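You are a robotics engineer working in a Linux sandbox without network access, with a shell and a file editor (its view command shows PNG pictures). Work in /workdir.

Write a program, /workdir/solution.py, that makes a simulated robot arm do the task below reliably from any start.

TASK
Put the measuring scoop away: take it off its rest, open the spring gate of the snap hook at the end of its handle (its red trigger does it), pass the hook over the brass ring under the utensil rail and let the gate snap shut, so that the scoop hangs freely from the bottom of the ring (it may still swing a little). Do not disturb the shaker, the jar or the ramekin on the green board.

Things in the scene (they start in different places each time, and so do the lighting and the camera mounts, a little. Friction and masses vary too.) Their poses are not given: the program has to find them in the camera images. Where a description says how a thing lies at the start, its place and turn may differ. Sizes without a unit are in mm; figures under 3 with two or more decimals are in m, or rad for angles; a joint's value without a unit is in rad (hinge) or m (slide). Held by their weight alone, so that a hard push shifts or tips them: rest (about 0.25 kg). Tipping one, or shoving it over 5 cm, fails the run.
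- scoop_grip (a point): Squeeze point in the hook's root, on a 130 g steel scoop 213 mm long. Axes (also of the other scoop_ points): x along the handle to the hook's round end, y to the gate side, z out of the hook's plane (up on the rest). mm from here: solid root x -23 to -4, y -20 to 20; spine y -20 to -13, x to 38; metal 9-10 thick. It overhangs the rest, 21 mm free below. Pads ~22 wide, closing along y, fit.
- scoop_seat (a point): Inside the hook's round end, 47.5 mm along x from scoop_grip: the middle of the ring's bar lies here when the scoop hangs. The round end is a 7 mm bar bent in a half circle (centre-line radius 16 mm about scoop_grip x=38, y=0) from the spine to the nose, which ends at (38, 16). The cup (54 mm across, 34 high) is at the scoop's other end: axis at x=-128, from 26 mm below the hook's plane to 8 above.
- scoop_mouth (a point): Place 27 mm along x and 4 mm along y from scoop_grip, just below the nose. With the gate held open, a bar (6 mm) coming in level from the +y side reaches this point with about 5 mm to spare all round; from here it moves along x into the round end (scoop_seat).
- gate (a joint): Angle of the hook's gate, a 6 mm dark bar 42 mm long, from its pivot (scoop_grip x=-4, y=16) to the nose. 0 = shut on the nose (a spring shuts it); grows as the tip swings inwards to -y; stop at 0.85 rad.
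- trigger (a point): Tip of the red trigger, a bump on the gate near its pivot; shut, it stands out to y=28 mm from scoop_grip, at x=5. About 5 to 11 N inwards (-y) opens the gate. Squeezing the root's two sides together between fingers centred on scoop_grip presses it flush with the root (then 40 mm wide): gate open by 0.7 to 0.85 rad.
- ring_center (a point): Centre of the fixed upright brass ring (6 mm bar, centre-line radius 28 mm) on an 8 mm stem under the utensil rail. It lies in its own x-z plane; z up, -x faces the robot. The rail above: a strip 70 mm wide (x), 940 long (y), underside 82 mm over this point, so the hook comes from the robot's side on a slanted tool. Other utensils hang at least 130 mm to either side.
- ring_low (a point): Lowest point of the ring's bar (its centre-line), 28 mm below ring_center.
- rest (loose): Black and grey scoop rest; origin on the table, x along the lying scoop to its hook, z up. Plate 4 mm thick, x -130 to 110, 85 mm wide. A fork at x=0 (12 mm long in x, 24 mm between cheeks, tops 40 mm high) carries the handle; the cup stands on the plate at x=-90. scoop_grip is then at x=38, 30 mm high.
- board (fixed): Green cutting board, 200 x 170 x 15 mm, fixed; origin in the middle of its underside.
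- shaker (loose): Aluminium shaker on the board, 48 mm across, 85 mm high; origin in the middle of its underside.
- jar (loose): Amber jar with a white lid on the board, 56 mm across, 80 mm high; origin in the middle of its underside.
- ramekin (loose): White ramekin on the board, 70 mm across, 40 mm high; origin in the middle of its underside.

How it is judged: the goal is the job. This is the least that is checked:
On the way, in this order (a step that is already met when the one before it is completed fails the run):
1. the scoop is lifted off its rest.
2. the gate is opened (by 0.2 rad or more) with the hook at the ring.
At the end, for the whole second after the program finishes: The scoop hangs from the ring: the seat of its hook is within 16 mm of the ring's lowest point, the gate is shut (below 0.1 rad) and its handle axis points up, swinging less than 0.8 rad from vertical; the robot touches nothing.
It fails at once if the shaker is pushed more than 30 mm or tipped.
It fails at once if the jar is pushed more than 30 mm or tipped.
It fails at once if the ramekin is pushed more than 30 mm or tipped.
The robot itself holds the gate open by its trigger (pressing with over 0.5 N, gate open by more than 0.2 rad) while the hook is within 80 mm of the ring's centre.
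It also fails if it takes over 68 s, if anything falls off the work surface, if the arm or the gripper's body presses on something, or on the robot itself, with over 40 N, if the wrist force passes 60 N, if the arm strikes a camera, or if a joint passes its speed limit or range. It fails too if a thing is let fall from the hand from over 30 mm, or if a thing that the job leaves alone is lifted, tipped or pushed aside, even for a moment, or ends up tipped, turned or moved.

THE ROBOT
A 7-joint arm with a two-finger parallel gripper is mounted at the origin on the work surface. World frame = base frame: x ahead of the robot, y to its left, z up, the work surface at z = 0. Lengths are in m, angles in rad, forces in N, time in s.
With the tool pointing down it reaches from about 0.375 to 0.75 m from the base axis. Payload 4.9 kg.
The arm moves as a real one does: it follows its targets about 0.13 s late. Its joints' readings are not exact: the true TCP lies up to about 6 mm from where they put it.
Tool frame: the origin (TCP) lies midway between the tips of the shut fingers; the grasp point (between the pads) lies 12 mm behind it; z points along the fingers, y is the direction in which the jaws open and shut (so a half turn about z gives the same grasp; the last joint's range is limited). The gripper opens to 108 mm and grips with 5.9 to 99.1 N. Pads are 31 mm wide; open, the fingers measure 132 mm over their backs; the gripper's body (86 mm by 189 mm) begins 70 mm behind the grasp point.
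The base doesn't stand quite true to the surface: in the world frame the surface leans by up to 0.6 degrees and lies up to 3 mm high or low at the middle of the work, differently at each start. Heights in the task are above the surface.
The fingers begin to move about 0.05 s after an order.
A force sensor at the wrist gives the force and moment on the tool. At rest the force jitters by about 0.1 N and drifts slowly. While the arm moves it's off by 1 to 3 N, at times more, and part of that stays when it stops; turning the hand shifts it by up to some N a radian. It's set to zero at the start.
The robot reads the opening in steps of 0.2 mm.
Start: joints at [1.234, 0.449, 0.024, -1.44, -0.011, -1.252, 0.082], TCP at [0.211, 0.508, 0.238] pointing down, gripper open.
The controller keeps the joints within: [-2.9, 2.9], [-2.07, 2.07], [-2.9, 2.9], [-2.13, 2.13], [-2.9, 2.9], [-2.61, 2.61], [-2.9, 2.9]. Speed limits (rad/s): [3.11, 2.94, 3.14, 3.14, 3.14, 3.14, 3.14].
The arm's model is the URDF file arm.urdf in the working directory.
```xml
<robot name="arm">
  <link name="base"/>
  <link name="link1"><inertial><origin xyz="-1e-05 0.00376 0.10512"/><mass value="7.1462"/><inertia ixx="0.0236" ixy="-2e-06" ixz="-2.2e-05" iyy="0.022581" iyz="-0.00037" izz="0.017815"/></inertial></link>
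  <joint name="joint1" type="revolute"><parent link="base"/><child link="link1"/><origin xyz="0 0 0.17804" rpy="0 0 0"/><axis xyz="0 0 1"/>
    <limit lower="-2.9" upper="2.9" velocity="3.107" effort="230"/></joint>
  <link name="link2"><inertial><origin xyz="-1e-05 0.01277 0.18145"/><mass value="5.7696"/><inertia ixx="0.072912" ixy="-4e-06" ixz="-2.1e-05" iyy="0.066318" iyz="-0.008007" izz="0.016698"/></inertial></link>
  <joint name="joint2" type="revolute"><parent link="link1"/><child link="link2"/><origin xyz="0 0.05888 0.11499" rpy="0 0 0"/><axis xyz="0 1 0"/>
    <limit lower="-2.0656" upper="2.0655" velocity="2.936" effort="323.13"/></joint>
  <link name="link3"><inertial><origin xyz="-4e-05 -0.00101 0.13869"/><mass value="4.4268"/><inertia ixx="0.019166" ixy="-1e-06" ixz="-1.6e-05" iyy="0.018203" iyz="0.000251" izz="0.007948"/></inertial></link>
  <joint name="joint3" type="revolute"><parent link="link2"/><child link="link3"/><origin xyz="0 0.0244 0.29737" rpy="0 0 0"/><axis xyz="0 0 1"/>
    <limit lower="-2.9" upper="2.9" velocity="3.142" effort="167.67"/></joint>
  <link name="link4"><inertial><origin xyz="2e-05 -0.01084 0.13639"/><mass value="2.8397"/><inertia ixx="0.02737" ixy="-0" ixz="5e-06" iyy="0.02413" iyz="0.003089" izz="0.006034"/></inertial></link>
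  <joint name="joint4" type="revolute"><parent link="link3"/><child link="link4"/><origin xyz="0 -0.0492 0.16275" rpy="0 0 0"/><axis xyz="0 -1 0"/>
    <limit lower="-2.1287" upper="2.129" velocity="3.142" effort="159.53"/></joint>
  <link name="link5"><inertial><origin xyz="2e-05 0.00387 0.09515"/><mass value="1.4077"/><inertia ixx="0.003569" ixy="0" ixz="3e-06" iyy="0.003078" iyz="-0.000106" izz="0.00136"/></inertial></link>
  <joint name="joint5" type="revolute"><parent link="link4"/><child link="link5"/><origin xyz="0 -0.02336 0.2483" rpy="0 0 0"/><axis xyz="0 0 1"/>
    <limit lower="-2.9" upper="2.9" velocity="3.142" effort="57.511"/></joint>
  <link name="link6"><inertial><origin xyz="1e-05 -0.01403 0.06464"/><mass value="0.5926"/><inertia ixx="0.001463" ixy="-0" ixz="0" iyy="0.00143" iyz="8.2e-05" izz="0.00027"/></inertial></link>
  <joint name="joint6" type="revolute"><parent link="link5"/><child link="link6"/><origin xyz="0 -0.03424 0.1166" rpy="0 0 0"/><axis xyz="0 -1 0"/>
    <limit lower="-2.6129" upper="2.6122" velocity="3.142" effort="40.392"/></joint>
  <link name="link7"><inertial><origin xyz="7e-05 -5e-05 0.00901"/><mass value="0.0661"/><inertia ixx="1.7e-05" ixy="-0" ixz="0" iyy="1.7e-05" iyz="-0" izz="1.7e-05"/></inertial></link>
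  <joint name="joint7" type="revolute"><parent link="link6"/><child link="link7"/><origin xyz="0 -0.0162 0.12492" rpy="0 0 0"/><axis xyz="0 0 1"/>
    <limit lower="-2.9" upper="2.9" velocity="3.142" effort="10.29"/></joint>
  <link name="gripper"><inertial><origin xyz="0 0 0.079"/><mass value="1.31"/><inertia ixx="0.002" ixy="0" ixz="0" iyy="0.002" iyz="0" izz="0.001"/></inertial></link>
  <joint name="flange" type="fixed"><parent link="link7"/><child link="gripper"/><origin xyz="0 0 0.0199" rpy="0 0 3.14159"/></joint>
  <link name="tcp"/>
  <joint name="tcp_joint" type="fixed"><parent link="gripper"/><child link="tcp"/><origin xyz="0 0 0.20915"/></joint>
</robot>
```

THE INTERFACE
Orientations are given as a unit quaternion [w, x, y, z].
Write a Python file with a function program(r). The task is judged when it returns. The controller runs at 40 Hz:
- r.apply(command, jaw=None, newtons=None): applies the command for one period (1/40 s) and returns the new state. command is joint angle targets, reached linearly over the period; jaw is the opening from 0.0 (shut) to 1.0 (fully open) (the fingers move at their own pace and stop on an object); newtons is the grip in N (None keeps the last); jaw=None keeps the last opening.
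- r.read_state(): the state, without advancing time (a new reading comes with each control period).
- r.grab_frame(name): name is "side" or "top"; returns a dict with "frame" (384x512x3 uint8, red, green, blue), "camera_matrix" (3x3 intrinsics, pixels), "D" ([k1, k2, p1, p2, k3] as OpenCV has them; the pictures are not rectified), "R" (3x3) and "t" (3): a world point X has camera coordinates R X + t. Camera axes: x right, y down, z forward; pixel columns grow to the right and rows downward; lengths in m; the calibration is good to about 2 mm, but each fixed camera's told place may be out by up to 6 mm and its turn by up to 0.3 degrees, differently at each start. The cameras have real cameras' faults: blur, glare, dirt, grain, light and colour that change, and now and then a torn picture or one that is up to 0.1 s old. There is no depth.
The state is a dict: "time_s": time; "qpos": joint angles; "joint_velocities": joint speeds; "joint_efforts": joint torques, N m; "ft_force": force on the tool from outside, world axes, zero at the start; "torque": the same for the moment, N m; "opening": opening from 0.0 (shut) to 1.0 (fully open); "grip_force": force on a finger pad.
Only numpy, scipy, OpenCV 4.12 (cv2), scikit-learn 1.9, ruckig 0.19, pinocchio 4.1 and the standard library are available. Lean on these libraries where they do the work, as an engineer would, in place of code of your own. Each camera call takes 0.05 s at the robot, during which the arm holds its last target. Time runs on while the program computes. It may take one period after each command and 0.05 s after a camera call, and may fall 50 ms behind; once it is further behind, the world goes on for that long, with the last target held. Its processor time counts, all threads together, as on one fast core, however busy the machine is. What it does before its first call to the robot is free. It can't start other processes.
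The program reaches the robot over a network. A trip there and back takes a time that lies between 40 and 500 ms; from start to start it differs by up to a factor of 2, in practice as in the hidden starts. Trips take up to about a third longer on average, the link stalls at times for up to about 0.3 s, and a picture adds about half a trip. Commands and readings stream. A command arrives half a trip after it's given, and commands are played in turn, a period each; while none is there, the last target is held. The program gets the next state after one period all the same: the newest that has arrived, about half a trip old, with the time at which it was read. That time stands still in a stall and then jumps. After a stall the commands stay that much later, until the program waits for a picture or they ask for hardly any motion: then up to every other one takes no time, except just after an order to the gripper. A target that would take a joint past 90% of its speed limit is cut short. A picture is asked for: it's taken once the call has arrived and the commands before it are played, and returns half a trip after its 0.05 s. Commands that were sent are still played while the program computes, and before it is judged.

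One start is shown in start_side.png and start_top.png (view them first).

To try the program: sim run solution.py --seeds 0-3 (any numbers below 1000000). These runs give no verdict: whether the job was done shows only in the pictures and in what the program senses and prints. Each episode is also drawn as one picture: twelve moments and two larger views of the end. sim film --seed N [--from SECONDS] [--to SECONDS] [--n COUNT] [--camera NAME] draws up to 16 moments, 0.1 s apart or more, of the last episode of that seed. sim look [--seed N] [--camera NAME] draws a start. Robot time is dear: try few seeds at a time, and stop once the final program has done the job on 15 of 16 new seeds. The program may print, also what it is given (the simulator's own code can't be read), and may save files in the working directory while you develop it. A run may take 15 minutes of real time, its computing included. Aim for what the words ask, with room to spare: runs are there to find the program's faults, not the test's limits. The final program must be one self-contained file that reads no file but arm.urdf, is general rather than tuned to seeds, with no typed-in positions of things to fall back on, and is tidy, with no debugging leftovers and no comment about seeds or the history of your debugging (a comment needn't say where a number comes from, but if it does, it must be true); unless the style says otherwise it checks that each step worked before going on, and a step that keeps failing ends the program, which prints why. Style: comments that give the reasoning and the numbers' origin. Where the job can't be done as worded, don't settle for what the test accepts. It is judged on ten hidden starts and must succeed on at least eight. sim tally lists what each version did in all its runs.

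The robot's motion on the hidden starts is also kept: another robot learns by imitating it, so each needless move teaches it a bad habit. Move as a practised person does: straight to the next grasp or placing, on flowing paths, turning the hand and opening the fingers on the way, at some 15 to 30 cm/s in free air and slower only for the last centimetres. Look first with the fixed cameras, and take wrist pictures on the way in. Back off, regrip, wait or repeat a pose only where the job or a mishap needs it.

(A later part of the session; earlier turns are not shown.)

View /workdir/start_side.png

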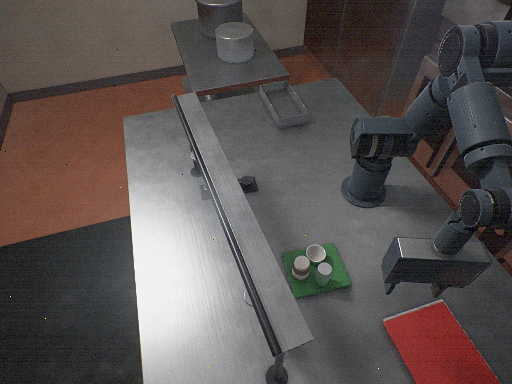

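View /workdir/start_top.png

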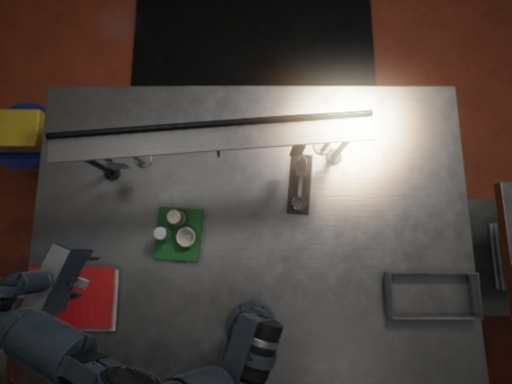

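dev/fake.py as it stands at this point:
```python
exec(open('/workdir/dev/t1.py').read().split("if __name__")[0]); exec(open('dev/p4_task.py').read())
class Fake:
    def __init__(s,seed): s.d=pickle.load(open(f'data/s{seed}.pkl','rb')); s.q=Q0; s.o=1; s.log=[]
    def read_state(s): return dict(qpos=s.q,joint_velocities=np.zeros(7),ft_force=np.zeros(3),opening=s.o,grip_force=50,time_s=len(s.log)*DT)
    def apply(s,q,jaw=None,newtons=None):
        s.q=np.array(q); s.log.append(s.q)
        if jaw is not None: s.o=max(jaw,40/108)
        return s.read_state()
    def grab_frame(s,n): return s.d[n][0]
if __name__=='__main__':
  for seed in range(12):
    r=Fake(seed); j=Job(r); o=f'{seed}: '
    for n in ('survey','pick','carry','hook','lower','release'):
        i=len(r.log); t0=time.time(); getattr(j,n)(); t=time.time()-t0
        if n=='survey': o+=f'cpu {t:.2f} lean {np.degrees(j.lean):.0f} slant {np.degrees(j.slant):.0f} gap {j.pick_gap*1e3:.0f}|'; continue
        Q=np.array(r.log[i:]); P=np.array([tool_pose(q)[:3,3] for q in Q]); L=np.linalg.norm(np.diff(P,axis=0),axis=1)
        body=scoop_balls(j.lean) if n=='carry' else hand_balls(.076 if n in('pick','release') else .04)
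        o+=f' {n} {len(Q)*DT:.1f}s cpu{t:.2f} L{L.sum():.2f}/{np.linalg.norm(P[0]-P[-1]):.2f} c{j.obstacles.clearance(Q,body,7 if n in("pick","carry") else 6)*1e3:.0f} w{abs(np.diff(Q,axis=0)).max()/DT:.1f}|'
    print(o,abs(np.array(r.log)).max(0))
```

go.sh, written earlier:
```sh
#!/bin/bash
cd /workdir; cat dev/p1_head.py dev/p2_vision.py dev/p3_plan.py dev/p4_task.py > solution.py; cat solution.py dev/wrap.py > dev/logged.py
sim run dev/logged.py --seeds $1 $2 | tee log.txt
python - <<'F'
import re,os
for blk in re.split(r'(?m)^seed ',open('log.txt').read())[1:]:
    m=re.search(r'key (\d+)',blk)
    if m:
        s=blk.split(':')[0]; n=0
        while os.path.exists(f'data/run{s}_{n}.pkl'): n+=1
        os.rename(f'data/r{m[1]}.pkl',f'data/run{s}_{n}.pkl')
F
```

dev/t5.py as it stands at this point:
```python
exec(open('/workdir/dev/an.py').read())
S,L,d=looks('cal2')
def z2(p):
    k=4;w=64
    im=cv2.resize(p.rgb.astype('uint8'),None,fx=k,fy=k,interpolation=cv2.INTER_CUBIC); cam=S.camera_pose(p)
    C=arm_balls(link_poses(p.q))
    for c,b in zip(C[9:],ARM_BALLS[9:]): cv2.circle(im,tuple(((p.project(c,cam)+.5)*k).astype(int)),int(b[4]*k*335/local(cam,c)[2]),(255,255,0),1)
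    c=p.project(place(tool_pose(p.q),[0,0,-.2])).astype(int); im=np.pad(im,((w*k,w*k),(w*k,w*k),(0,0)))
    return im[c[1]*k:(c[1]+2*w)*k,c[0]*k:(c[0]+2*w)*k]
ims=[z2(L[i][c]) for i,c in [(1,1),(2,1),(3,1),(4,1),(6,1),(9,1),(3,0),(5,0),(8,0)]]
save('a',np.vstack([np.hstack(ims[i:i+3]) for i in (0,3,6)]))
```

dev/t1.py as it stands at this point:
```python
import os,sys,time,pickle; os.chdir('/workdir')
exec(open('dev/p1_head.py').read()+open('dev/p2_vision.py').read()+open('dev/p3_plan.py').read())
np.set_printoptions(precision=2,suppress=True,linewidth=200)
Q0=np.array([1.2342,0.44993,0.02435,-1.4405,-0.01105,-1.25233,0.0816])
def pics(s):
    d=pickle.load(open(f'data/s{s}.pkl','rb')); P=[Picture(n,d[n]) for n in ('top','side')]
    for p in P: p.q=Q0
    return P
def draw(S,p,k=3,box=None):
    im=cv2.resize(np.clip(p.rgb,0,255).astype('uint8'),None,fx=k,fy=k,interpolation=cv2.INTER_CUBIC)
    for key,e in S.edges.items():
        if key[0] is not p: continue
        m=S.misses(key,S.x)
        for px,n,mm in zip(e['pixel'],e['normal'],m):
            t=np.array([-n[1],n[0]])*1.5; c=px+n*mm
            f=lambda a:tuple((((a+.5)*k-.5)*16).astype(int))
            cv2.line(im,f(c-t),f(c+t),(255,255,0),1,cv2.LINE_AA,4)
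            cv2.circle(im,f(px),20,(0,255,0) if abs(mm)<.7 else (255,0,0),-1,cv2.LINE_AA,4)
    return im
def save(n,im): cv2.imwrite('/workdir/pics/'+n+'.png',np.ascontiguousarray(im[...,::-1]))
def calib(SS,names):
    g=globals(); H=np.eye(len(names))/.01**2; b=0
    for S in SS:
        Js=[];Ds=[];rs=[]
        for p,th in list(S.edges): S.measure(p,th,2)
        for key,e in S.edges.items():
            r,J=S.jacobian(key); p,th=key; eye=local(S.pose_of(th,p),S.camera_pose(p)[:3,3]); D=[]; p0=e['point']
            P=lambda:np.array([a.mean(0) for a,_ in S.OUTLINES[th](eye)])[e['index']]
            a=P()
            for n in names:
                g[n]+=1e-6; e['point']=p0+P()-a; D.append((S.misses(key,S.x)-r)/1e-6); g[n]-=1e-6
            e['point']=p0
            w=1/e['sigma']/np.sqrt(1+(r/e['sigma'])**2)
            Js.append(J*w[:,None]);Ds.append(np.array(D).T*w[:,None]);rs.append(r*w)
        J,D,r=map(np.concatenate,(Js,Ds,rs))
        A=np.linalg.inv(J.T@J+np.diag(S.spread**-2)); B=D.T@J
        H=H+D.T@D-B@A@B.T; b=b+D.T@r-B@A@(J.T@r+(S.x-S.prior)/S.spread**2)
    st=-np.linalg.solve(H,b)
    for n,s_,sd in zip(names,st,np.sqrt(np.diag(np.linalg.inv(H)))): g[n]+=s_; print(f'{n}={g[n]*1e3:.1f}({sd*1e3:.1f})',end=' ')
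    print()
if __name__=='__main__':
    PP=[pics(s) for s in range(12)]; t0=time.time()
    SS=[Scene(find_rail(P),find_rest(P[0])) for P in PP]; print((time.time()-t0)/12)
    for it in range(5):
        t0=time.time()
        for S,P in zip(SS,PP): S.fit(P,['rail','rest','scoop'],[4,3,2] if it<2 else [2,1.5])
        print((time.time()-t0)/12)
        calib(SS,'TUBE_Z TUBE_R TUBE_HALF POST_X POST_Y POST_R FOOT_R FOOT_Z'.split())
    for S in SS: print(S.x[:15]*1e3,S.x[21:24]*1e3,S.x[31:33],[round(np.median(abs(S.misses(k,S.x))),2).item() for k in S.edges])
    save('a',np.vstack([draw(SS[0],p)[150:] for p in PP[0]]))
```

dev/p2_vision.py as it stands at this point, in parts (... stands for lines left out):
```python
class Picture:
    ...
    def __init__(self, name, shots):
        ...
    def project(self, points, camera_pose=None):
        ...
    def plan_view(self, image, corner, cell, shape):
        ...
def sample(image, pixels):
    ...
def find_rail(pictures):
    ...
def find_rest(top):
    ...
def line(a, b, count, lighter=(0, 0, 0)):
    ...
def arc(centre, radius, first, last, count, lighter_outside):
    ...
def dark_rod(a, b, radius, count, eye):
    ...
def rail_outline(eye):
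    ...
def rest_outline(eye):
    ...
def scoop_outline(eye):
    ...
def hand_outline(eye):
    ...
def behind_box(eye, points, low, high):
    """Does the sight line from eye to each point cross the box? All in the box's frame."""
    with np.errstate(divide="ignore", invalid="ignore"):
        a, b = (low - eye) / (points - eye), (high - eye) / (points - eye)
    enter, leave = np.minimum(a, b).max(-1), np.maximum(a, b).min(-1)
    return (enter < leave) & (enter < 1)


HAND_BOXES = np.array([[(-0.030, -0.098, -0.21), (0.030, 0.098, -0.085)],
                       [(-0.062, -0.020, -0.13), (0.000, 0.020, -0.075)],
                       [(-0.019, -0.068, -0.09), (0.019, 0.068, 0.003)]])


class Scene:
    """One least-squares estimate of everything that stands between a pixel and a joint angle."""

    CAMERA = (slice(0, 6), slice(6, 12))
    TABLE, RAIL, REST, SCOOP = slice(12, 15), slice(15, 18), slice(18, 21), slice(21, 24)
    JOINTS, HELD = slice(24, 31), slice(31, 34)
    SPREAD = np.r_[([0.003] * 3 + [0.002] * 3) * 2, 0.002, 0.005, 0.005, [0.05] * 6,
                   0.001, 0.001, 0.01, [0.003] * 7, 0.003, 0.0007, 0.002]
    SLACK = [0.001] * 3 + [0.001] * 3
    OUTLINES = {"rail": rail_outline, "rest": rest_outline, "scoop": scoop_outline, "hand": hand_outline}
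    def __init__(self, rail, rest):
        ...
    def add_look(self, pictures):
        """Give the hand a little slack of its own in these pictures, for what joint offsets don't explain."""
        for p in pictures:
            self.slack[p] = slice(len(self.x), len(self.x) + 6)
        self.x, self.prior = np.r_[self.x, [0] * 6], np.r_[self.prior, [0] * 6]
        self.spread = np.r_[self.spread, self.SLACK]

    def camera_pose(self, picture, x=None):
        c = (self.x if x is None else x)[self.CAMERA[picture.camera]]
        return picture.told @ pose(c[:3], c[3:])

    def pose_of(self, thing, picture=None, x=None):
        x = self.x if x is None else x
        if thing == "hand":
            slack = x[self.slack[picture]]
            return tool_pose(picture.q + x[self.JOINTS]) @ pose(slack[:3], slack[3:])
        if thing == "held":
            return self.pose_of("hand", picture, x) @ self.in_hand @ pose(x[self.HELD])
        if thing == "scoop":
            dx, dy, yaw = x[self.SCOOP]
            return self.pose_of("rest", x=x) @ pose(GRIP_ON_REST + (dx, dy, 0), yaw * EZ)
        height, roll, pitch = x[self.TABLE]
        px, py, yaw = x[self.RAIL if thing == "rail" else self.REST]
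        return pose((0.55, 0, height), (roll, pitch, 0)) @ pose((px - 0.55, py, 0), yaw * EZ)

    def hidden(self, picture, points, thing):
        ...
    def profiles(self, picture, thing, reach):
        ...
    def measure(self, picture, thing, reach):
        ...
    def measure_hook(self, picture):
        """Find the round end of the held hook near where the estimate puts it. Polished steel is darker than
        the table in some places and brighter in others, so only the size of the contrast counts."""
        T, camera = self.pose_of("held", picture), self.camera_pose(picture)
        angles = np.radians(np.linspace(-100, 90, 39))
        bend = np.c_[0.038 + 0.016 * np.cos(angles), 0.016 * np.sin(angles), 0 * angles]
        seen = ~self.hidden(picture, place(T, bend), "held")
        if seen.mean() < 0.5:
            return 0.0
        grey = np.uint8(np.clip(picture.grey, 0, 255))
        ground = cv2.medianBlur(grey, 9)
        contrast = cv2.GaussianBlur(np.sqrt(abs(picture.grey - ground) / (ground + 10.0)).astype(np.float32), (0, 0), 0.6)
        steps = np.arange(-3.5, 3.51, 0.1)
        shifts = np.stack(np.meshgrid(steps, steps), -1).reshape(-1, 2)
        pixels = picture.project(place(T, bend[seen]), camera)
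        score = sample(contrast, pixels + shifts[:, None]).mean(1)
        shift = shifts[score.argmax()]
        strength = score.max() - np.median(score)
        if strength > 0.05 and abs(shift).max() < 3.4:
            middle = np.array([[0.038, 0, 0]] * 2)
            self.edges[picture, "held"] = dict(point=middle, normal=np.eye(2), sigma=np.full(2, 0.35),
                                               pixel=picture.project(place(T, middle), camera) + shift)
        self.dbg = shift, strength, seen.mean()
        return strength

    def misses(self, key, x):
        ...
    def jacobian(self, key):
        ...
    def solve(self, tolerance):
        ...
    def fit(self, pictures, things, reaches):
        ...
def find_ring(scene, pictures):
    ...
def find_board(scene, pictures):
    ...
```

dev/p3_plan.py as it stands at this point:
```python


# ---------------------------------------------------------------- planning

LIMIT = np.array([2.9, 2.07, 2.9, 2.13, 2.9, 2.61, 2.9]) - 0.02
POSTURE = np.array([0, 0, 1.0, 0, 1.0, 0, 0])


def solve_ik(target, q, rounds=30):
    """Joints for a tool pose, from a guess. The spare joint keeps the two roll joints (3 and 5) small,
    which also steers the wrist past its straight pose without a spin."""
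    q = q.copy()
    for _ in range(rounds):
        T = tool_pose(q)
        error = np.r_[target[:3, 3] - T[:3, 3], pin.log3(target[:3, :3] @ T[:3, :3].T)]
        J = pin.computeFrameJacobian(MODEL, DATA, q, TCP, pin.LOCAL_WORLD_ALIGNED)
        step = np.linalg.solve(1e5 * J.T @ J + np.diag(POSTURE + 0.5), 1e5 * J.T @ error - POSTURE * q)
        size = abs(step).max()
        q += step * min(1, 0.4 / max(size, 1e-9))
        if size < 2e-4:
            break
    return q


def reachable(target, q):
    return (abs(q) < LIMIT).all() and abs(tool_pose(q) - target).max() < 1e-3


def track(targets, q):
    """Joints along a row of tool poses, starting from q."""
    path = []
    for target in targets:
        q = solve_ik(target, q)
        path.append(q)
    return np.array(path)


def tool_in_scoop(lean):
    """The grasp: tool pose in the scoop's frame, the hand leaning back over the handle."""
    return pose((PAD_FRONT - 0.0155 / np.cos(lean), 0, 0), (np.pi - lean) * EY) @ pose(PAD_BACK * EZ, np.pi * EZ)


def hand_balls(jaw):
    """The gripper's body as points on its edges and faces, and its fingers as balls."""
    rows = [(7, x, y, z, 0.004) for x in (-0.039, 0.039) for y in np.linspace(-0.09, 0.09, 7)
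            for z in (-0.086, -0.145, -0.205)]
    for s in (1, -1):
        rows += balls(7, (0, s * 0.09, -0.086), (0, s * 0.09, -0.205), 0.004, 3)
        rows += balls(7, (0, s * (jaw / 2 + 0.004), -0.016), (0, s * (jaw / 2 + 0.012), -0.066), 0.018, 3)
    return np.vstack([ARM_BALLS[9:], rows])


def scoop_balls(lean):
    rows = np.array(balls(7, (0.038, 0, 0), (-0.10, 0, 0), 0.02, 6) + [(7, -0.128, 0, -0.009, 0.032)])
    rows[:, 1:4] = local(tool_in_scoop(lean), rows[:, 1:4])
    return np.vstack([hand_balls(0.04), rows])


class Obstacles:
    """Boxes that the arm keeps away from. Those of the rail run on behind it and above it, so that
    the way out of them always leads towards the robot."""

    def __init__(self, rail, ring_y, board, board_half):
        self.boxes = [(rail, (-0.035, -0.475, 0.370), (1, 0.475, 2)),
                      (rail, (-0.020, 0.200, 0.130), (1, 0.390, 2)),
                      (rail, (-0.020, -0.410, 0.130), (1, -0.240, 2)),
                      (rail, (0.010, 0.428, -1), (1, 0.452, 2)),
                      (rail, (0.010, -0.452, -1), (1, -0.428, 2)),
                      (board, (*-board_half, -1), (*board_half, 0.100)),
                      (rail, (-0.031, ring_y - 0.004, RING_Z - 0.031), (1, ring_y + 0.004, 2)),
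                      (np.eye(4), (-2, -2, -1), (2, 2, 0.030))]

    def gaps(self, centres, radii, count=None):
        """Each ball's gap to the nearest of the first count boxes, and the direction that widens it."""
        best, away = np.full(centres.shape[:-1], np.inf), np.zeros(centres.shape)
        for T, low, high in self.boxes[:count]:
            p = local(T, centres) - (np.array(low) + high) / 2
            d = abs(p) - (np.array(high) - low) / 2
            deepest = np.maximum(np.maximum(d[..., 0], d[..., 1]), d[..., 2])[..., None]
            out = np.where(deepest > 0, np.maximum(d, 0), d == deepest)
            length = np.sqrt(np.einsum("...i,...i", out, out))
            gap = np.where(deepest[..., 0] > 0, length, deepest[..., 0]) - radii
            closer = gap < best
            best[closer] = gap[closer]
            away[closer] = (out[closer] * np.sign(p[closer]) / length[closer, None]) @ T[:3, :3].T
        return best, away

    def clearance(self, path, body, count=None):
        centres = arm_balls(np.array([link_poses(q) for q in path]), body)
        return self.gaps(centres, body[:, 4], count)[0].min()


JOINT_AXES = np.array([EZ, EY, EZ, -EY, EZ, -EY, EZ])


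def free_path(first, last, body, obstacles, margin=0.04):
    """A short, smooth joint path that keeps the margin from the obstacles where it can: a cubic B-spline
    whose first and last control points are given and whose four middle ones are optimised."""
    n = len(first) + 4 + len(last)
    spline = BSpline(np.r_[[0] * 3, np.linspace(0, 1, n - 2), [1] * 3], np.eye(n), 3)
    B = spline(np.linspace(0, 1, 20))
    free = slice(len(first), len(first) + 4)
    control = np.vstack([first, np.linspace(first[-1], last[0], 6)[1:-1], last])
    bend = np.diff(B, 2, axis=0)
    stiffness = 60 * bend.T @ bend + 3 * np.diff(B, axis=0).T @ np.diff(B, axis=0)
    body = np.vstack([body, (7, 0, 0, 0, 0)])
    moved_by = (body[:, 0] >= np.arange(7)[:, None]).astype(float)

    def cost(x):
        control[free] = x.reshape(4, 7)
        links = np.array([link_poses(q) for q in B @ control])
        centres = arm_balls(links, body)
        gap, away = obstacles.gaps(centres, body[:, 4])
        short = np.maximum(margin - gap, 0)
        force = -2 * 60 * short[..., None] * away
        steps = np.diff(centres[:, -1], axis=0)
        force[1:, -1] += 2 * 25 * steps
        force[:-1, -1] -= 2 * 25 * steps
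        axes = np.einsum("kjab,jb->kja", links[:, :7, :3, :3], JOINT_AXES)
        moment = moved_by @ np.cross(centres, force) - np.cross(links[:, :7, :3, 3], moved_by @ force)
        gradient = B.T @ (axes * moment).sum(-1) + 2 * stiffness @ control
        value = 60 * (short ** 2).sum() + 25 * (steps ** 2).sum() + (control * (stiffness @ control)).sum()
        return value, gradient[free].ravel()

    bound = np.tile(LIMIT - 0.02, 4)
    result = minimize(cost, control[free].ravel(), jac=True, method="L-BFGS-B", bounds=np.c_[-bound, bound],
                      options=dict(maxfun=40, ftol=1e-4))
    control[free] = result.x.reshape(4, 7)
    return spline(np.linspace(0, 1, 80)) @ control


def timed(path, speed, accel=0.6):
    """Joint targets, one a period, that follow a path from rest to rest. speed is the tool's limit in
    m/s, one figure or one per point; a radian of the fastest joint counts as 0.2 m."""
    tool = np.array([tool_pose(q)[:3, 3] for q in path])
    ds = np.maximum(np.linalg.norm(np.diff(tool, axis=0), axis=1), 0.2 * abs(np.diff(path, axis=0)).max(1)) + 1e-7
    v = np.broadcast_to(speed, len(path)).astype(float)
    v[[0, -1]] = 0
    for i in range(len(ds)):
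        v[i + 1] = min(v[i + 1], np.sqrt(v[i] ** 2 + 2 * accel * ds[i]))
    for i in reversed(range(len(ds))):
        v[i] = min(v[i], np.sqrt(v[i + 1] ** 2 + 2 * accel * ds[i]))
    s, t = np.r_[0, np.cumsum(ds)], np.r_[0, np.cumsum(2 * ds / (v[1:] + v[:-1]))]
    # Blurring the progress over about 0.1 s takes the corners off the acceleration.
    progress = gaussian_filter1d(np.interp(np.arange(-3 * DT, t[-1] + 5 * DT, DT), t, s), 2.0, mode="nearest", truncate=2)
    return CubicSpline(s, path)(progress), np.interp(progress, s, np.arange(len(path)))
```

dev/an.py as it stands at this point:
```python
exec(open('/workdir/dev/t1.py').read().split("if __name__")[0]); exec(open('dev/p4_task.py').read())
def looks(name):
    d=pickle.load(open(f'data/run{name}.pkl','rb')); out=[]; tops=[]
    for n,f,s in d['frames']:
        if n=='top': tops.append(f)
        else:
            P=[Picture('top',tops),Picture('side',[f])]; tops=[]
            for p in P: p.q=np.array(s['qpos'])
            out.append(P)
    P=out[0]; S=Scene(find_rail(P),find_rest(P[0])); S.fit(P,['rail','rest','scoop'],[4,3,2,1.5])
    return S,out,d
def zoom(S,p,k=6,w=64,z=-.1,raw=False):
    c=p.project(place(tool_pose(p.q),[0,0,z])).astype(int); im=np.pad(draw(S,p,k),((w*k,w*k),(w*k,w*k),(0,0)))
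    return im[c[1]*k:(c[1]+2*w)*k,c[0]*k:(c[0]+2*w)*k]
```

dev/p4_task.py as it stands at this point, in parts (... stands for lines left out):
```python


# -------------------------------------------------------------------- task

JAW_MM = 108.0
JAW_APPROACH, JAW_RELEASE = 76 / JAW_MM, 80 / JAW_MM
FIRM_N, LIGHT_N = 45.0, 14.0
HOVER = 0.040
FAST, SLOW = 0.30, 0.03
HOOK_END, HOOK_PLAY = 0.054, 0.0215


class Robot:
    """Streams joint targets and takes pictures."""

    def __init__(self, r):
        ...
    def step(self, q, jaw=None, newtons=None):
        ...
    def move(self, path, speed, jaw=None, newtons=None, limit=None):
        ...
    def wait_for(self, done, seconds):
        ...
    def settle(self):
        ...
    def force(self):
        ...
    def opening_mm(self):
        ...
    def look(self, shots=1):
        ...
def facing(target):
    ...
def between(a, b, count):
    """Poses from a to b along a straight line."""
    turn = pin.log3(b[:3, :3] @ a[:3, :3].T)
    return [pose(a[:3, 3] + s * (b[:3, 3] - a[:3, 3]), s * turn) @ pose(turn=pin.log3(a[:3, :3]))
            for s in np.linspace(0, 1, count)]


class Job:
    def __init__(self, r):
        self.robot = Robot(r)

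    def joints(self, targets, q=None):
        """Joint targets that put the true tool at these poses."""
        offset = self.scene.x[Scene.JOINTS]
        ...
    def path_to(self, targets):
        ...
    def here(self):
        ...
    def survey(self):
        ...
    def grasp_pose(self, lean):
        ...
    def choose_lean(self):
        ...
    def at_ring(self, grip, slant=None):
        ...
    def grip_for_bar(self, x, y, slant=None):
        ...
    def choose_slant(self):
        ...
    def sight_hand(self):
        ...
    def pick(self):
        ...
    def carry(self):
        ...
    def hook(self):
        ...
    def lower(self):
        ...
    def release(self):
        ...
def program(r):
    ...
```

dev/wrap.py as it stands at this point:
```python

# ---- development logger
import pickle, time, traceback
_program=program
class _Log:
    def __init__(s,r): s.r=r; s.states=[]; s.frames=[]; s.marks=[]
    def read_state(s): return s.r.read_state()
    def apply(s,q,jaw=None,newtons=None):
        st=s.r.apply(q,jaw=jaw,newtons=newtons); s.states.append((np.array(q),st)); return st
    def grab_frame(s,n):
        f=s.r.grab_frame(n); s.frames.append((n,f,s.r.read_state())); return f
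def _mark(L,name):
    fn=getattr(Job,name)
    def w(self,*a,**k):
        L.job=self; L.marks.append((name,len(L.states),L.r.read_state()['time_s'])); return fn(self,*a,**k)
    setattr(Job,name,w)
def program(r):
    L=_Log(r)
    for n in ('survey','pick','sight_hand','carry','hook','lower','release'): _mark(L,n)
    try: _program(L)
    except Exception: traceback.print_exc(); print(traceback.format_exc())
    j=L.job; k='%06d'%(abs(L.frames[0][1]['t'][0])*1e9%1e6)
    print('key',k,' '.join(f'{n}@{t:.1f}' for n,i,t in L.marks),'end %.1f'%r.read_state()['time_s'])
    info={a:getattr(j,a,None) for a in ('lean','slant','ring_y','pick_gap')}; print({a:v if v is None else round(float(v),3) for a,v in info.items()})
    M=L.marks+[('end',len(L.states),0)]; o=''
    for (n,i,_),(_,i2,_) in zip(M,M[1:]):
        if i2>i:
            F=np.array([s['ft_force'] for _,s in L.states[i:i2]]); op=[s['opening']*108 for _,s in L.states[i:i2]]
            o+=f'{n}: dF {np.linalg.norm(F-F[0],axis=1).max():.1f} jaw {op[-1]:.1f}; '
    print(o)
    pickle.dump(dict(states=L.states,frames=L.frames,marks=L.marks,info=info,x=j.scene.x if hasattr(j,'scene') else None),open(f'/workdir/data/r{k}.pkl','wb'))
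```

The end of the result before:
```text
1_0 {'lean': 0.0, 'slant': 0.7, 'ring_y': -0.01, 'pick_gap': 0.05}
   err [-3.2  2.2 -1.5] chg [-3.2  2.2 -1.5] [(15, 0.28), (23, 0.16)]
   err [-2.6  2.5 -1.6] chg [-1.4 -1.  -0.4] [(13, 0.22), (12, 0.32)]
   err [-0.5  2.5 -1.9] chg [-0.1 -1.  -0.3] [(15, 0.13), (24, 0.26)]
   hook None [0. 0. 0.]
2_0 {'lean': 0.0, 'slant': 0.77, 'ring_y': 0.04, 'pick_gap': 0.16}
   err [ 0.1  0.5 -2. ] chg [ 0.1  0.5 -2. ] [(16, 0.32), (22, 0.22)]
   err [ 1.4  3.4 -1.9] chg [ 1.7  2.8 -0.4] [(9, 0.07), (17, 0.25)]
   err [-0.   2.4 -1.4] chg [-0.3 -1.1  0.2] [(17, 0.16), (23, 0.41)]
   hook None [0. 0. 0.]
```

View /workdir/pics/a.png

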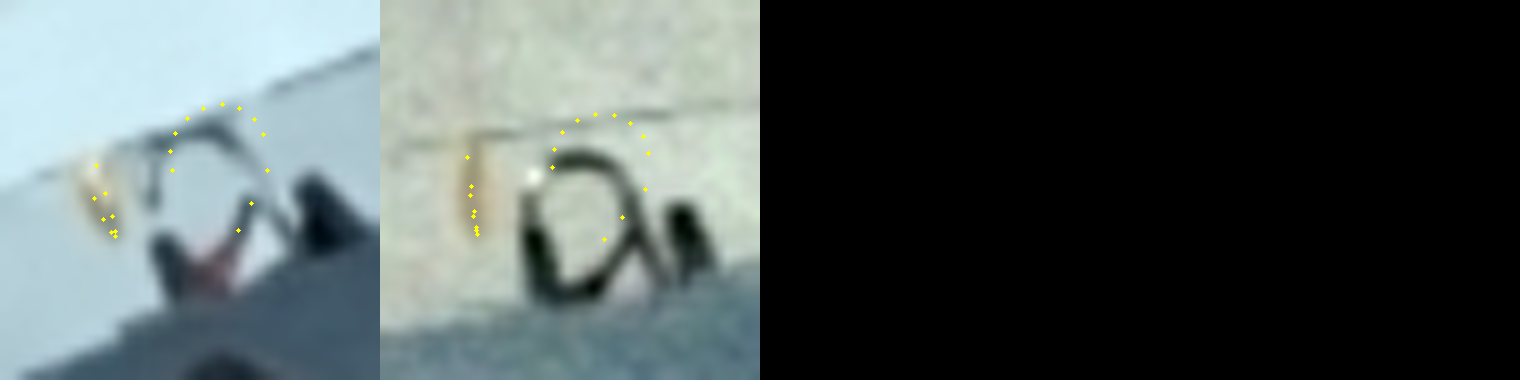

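```bash
cd /workdir/dev; cat > t9.py <<'E'
exec(open('/workdir/dev/an.py').read())
def wire(S,p,T,k=10,w=38,c0=(-.04,0,0)):
    cam=S.camera_pose(p); c=p.project(place(T,c0),cam).astype(int)
    im=np.pad(p.rgb,((w,w),(w,w),(0,0)))[c[1]:c[1]+2*w,c[0]:c[0]+2*w]; im=cv2.resize(np.clip((im-im.min())*255/np.ptp(im),0,255).astype('uint8'),None,fx=k,fy=k,interpolation=cv2.INTER_CUBIC)
    a=np.radians(np.linspace(-90,90,9)); b=np.linspace(0,6.28,24)
    pts=np.r_[np.c_[.038+.016*np.cos(a),.016*np.sin(a),0*a],np.c_[-.128+.027*np.cos(b),.027*np.sin(b),0*b+.008],np.linspace((-.1,0,0),(-.023,0,0),8),[[x,y,.005] for x in(-.023,-.004) for y in(-.02,.02)]]
    for X in place(T,pts): cv2.circle(im,tuple(((p.project(X,cam)-c+w+.5)*k).astype(int)),2,(255,255,0),-1)
    for X in place(S.pose_of('hand',p),[[x,y,0] for x in(-.0155,.0155) for y in (-.02,.02,-.03,.03)]): cv2.circle(im,tuple(((p.project(X,cam)-c+w+.5)*k).astype(int)),2,(255,0,0),-1)
    return im
if __name__=='__main__':
  rows=[]
  for n in sys.argv[1:]:
    S,L,d=looks(n)
    for i,P in enumerate(L[:3]): S.add_look(P); S.fit(P,['hand'],[4,3,2,1.5])
    S.in_hand=np.linalg.inv(tool_in_scoop(d['info']['lean']))
    rows.append(np.hstack([wire(S,p,S.pose_of('held',p)) for p in P]))
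  save('a',np.vstack(rows))
E
python t9.py 1_0 2_0; sim film --seed 1 --from 5.2 --to 6.7 --n 16 --camera top
```

View /workdir/pics/a.png

```text
picture: /workdir/dev/pics/part_0_1.png
```

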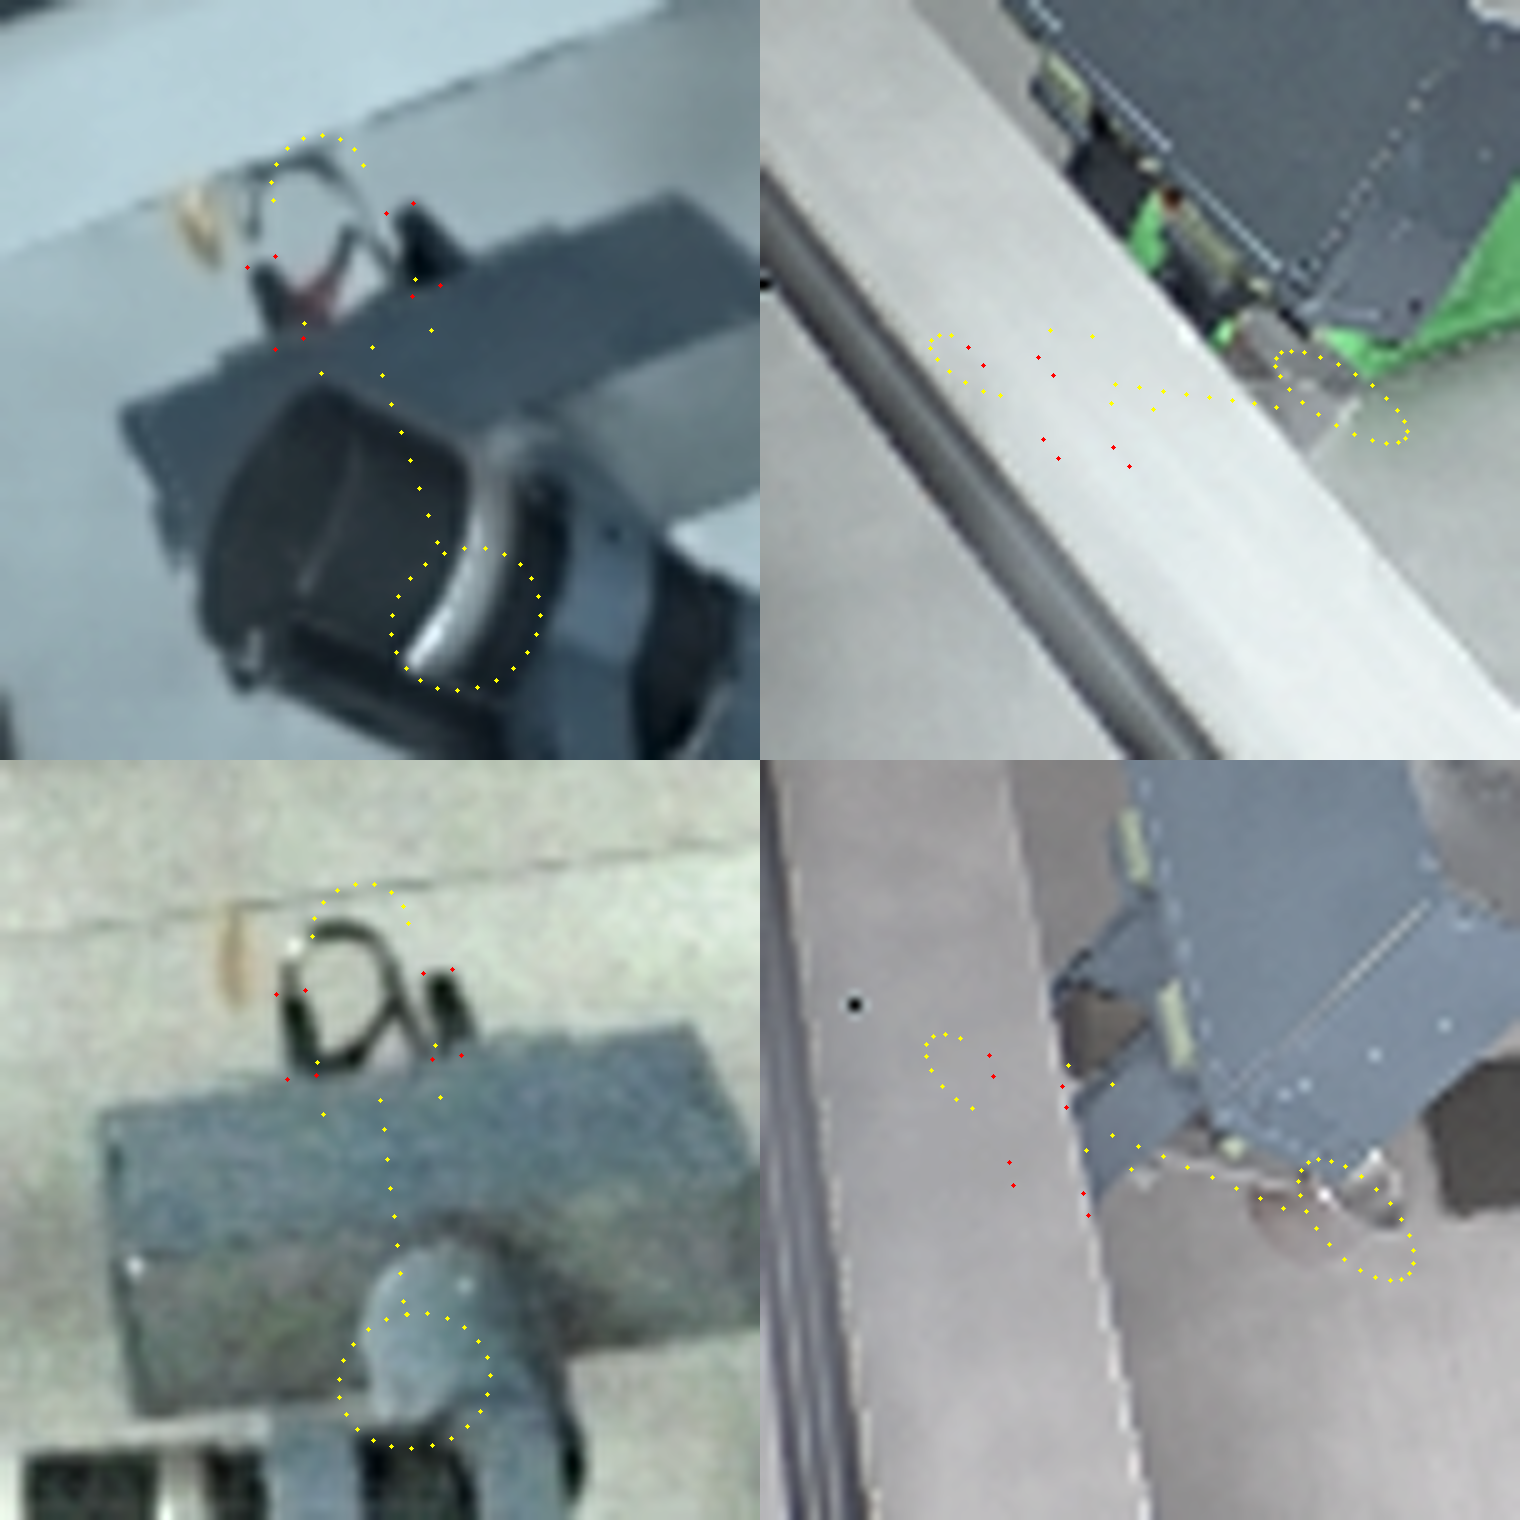

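```bash
cd /workdir/dev; rm -rf pics; python - <<'E'
s=open('p2_vision.py').read()
s=s.replace("slice(31, 34)","slice(31, 35)").replace("0.003, 0.0007, 0.002]","0.004, 0.001, 0.002, 0.07]").replace("@ self.in_hand @ pose(x[self.HELD])","@ self.in_hand @ pose(x[self.HELD][:3], x[self.HELD][3] * EZ)")
s=s.replace("np.arange(-3.5, 3.51, 0.1)","np.arange(-5, 5.01, 0.125)").replace("< 3.4","< 5")
s=s.replace('''        self.spread = np.r_[self.spread, self.SLACK]
''','''        self.spread = np.r_[self.spread, self.SLACK]

    def tool_error(self):
        """The slack of the latest look, as a pose in the tool's frame."""
        return pose(self.x[-6:-3], self.x[-3:])
''')
open('p2_vision.py','w').write(s)
s=open('p3_plan.py').read()
a=s.index('    rows = [(7, x, y, z, 0.004)'); b=s.index('        rows += balls(7, (0, s * (jaw')
s=s[:a]+'''    rows = [(7, x, y, z, 0.004) for x in (-0.024, 0.024) for y in np.linspace(-0.092, 0.092, 7)
            for z in (-0.100, -0.152, -0.205)] + [(7, -0.042, 0, -0.100, 0.024)]
    for s in (1, -1):
        rows += balls(7, (0, s * 0.092, -0.100), (0, s * 0.092, -0.205), 0.004, 3)
'''+s[b:]
open('p3_plan.py','w').write(s)
s=open('p4_task.py').read()
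a=s.index('class Job:'); b=s.index('def program(r)')
s=s[:a]+'''class Job:
    def __init__(self, r):
        self.robot = Robot(r)

    def joints(self, targets, q=None):
        """Joint targets that put the true tool at these poses."""
        offset, undo = self.scene.x[Scene.JOINTS], np.linalg.inv(self.scene.tool_error())
        return track([T @ undo for T in targets], (self.robot.q if q is None else q) + offset) - offset

    def path_to(self, targets):
        """Joint path from the present target through these tool poses."""
        return np.vstack([self.robot.q, self.joints(targets)])

    def here(self):
        return tool_pose(self.robot.q + self.scene.x[Scene.JOINTS]) @ self.scene.tool_error()

    def survey(self):
        pictures = self.robot.look(2)
        self.scene = Scene(find_rail(pictures), find_rest(pictures[0]))
        self.scene.fit(pictures, ("rail", "rest", "scoop"), (4, 3, 2, 1.5))
        self.scene.add_look(pictures)
        self.scene.fit(pictures, ("hand",), (4, 3, 2, 1.5))
        self.first_pictures = pictures
        self.ring_y, score, rival = find_ring(self.scene, pictures)
        self.obstacles = Obstacles(self.scene.pose_of("rail"), self.ring_y, *find_board(self.scene, pictures))
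        self.choose_lean()
        self.choose_slant()

    def grasp_pose(self, lean, squeezed=0.0):
        """Tool pose at the scoop, from first touch (squeezed = 0) to the trigger pressed flush (1)."""
        pivot, left = np.array([PAD_FRONT, -0.020, 0]), 1 - squeezed
        turn = pose(pivot, left * PRE_TURN * EZ) @ pose(-pivot + left * 0.0044 * EY)
        return self.scene.pose_of("scoop") @ turn @ tool_in_scoop(lean)

    def choose_lean(self):
        options = []
        for lean in np.radians(np.arange(0, 37, 4)):
            grasps = [self.grasp_pose(lean, s) for s in (0, 1)]
            poses = grasps + [pose(HOVER * EZ) @ g for g in grasps]
            qs = track(poses, facing(poses[0]))
            if all(map(reachable, poses, qs)):
                options.append((self.obstacles.clearance(qs, hand_balls(0.076), 7), lean))
                if options[-1][0] > 0.030:
                    break
        if not options or max(options)[0] < 0:
            raise Failure("the hand cannot get at the scoop")
        self.pick_gap, self.lean = max(options)

    def at_ring(self, point, where, slant=None):
        """Slanted tool pose that puts a point (x, y) of the hook at a place in the ring's frame."""
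        slant = self.slant if slant is None else slant
        shift = self.scene.x[Scene.HELD]
        point = place(pose(shift[:3], shift[3] * EZ), (*point, 0))
        ring = self.scene.pose_of("rail") @ pose((0, self.ring_y, RING_Z))
        return ring @ pose(where, (self.lean - slant) * EY) @ pose(-point) @ tool_in_scoop(self.lean)

    def bar_at(self, point, slant=None):
        """Tool pose at which the ring's near bar crosses the hook's plane squarely at point."""
        slant = self.slant if slant is None else slant
        return self.at_ring(point, below(RING_R, slant - self.lean), slant)

    def choose_slant(self):
        for slant in np.radians(np.arange(44, 19, -2)):
            low = self.at_ring((0, 0), below(0.076, last_angle(slant)), slant)
            poses = [self.bar_at(BESIDE, slant), self.bar_at((0.045, 0), slant), low, self.away_from(low)]
            qs = track(poses, facing(poses[0]))
            if all(map(reachable, poses, qs)) and abs(qs[:, 2]).max() < 0.45:
                self.slant = slant
                return
        raise Failure("the ring is out of the arm's reach")

    def away_from(self, tool):
        return pose(self.scene.pose_of("rail")[:3, :3] @ (-0.035, 0, 0.055)) @ tool

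    def sight_hand(self):
        self.robot.settle()
        pictures = self.robot.look()
        self.scene.add_look(pictures)
        self.scene.fit(pictures, ("hand",), (3, 2, 1.5))
        return pictures

    def pick(self):
        robot = self.robot
        hover = pose(HOVER * EZ) @ self.grasp_pose(self.lean)
        goal = self.joints([hover], facing(hover))
        robot.move(free_path([robot.q], goal, hand_balls(0.09), self.obstacles), FAST, JAW_APPROACH, FIRM_N)
        self.sight_hand()
        if not robot.move(self.path_to(between(self.here(), self.grasp_pose(self.lean), 12)[1:]), 0.10, limit=12):
            raise Failure("the fingers struck something on the way down to the scoop")
        jaws = np.r_[np.linspace(72, 51, 9), np.linspace(50, 36, 18)]
        squeezed = np.clip((49 - jaws[np.minimum(np.arange(len(jaws)) + 3, len(jaws) - 1)]) / 9, 0, 1)
        for q, jaw in zip(self.joints([self.grasp_pose(self.lean, s) for s in squeezed]), jaws):
            robot.step(q, jaw / JAW_MM)
        robot.step(robot.q, 0.0)
        if not robot.wait_for(lambda: robot.state["grip_force"] > 0.7 * FIRM_N and robot.opening_mm() < 43, 2.0):
            raise Failure("no grip")
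        self.scene.in_hand = np.linalg.inv(tool_in_scoop(self.lean))

    def carry(self):
        lift = self.path_to(between(self.here(), pose(HOVER * EZ) @ self.here(), 7)[1:])
        beside = self.bar_at(BESIDE)
        goal = self.joints([beside], facing(beside))
        path = free_path([lift[-1], lift[-1] + 0.8 * (lift[-1] - lift[-3])], goal, scoop_balls(self.lean), self.obstacles, 0.03)
        self.robot.move(np.vstack([lift[:-1], path]), np.r_[np.linspace(0.06, 0.15, 6), [FAST] * len(path)])
        top, _ = self.sight_hand()
        self.scene.measure_hook(top)
        self.scene.solve(3.0)
        self.ring_y = find_ring(self.scene, self.first_pictures)[0]

    def hook(self):
        shift = self.scene.x[Scene.HELD]
        pad = local(pose(shift[:3], shift[3] * EZ), (PAD_FRONT, 0.022, 0))[0]
        x = (pad + 0.0345) / 2
        bar = CubicSpline(np.arange(7), [BESIDE, (x + 0.004, 0.042), (x, 0.029), (x + 0.0005, 0.016), (x / 2 + 0.016, 0.0065), (.036, .002), (.043, 0)])
        s = np.linspace(0, 6, 31)
        poses = [self.bar_at(b) for b in bar(s)]
        error = self.here() @ np.linalg.inv(poses[0])
        fades = between(error, np.eye(4), 8) + [np.eye(4)] * 23
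        path = self.joints([f @ T for f, T in zip(fades, poses)])
        if not self.robot.move(path, np.interp(s, (0.8, 1.8), (0.07, SLOW)), limit=8):
            raise Failure("the hook struck the ring")

    def lower(self):
        first, last = self.slant - self.lean, last_angle(self.slant)
        poses = [self.at_ring((0, 0), below(RING_R + 0.043 + s * 0.003, first + s * (last - first))) for s in np.linspace(0, 1, 25)[1:]]
        self.robot.move(self.path_to(poses), 0.05, newtons=LIGHT_N, limit=25)

    def release(self):
        robot = self.robot
        robot.settle()
        robot.look()
        robot.step(robot.q, JAW_RELEASE)
        robot.wait_for(lambda: robot.opening_mm() > 62, 2.0)
        robot.move(self.path_to(between(self.here(), self.away_from(self.here()), 12)[1:]), 0.15)
        robot.settle()


'''+s[b:]
s=s.replace("HOVER = 0.040","HOVER = 0.040\nPRE_TURN = np.radians(7)\nBESIDE = (0.045, 0.052)").replace("76 / JAW_MM","72 / JAW_MM")
s=s.replace("class Job:",'''def below(radius, angle):
    """A place in the ring's plane, by its angle below the level on the robot's side."""
    return -radius * np.array([np.cos(angle), 0, np.sin(angle)])


def last_angle(slant):
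    return min(slant + np.radians(45), np.radians(88))


class Job:''')
open('p4_task.py','w').write(s)
s=open('wrap.py').read().replace("    M=L.marks","    print('held',np.round(j.scene.x[Scene.HELD]*1e3,1),getattr(j.scene,'dbg',None))\n    M=L.marks"); open('wrap.py','w').write(s)
E
python fake.py | cut -c1-200| head -3; ./go.sh 1-2; python t9.py 1_1 2_1
```

View /workdir/pics/a.png

```text
0: cpu 0.44 lean 8 slant 34 gap 34| pick 4.8s cpu0.13 L0.81/0.77 c35 w0.7| carry 2.0s cpu0.11 L0.34/0.32 c27 w1.4| hook 2.5s cpu0.01 L0.08/0.06 c50 w0.2| lower 1.8s cpu0.01 L0.07/0.06 c47 w0.2| releas
1: cpu 0.41 lean 0 slant 40 gap 49| pick 3.8s cpu0.07 L0.52/0.49 c50 w0.5| carry 2.0s cpu0.14 L0.34/0.32 c25 w1.3| hook 2.2s cpu0.00 L0.07/0.05 c51 w0.3| lower 1.5s cpu0.01 L0.06/0.06 c51 w0.2| releas
2: cpu 0.42 lean 0 slant 44 gap 145| pick 4.8s cpu0.07 L0.84/0.79 c41 w0.6| carry 2.1s cpu0.10 L0.37/0.35 c19 w0.8| hook 2.3s cpu0.01 L0.07/0.05 c55 w0.3| lower 1.4s cpu0.00 L0.06/0.05 c56 w0.1| relea
seed 1: ran (15.59 s, 0.48 s of it while the program computed)
  peaks (forces smoothed over 0.04 s; joint_speed as a share of its limit): {'wrist_N': 4.24, 'joint_speed': 0.39}
  printed:
    key 041887 survey@0.0 pick@1.0 sight_hand@3.3 carry@5.5 sight_hand@7.5 hook@8.3 lower@10.6 release@12.1 end 14.2
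    {'lean': 0.0, 'slant': 0.698, 'ring_y': -0.013, 'pick_gap': 0.049}
    held [ 0.7  0.2 -0.2 32.6] (array([-0.5  , -0.125]), np.float32(0.12341116), np.float64(1.0))
    pick: dF 4.0 jaw 71.9; sight_hand: dF 2.4 jaw 39.7; carry: dF 6.8 jaw 39.7; sight_hand: dF 1.0 jaw 39.7; hook: dF 1.2 jaw 39.7; lower: dF 6.4 jaw 40.2; release: dF 3.4 jaw 79.9; 
seed 2: ran (16.84 s, 0.48 s of it while the program computed)
  peaks (forces smoothed over 0.04 s; joint_speed as a share of its limit): {'wrist_N': 4.71, 'joint_speed': 0.26}
  printed:
    key 694688 survey@0.0 pick@1.0 sight_hand@4.4 carry@6.7 sight_hand@8.8 hook@9.6 lower@11.9 release@13.3 end 15.4
    {'lean': 0.0, 'slant': 0.768, 'ring_y': 0.043, 'pick_gap': 0.145}
    held [-2.4  0.1  0.2 20.1] (array([-0.25 ,  0.875]), np.float32(0.16864932), np.float64(1.0))
    pick: dF 3.4 jaw 71.9; sight_hand: dF 2.3 jaw 39.7; carry: dF 5.3 jaw 39.7; sight_hand: dF 0.8 jaw 39.7; hook: dF 1.2 jaw 39.7; lower: dF 5.5 jaw 40.2; release: dF 4.9 jaw 79.9; 
seed 1 drawn, picture: /workdir/pics/film_17_1.png
seed 2 drawn, picture: /workdir/pics/film_17_2.png
2 run
```

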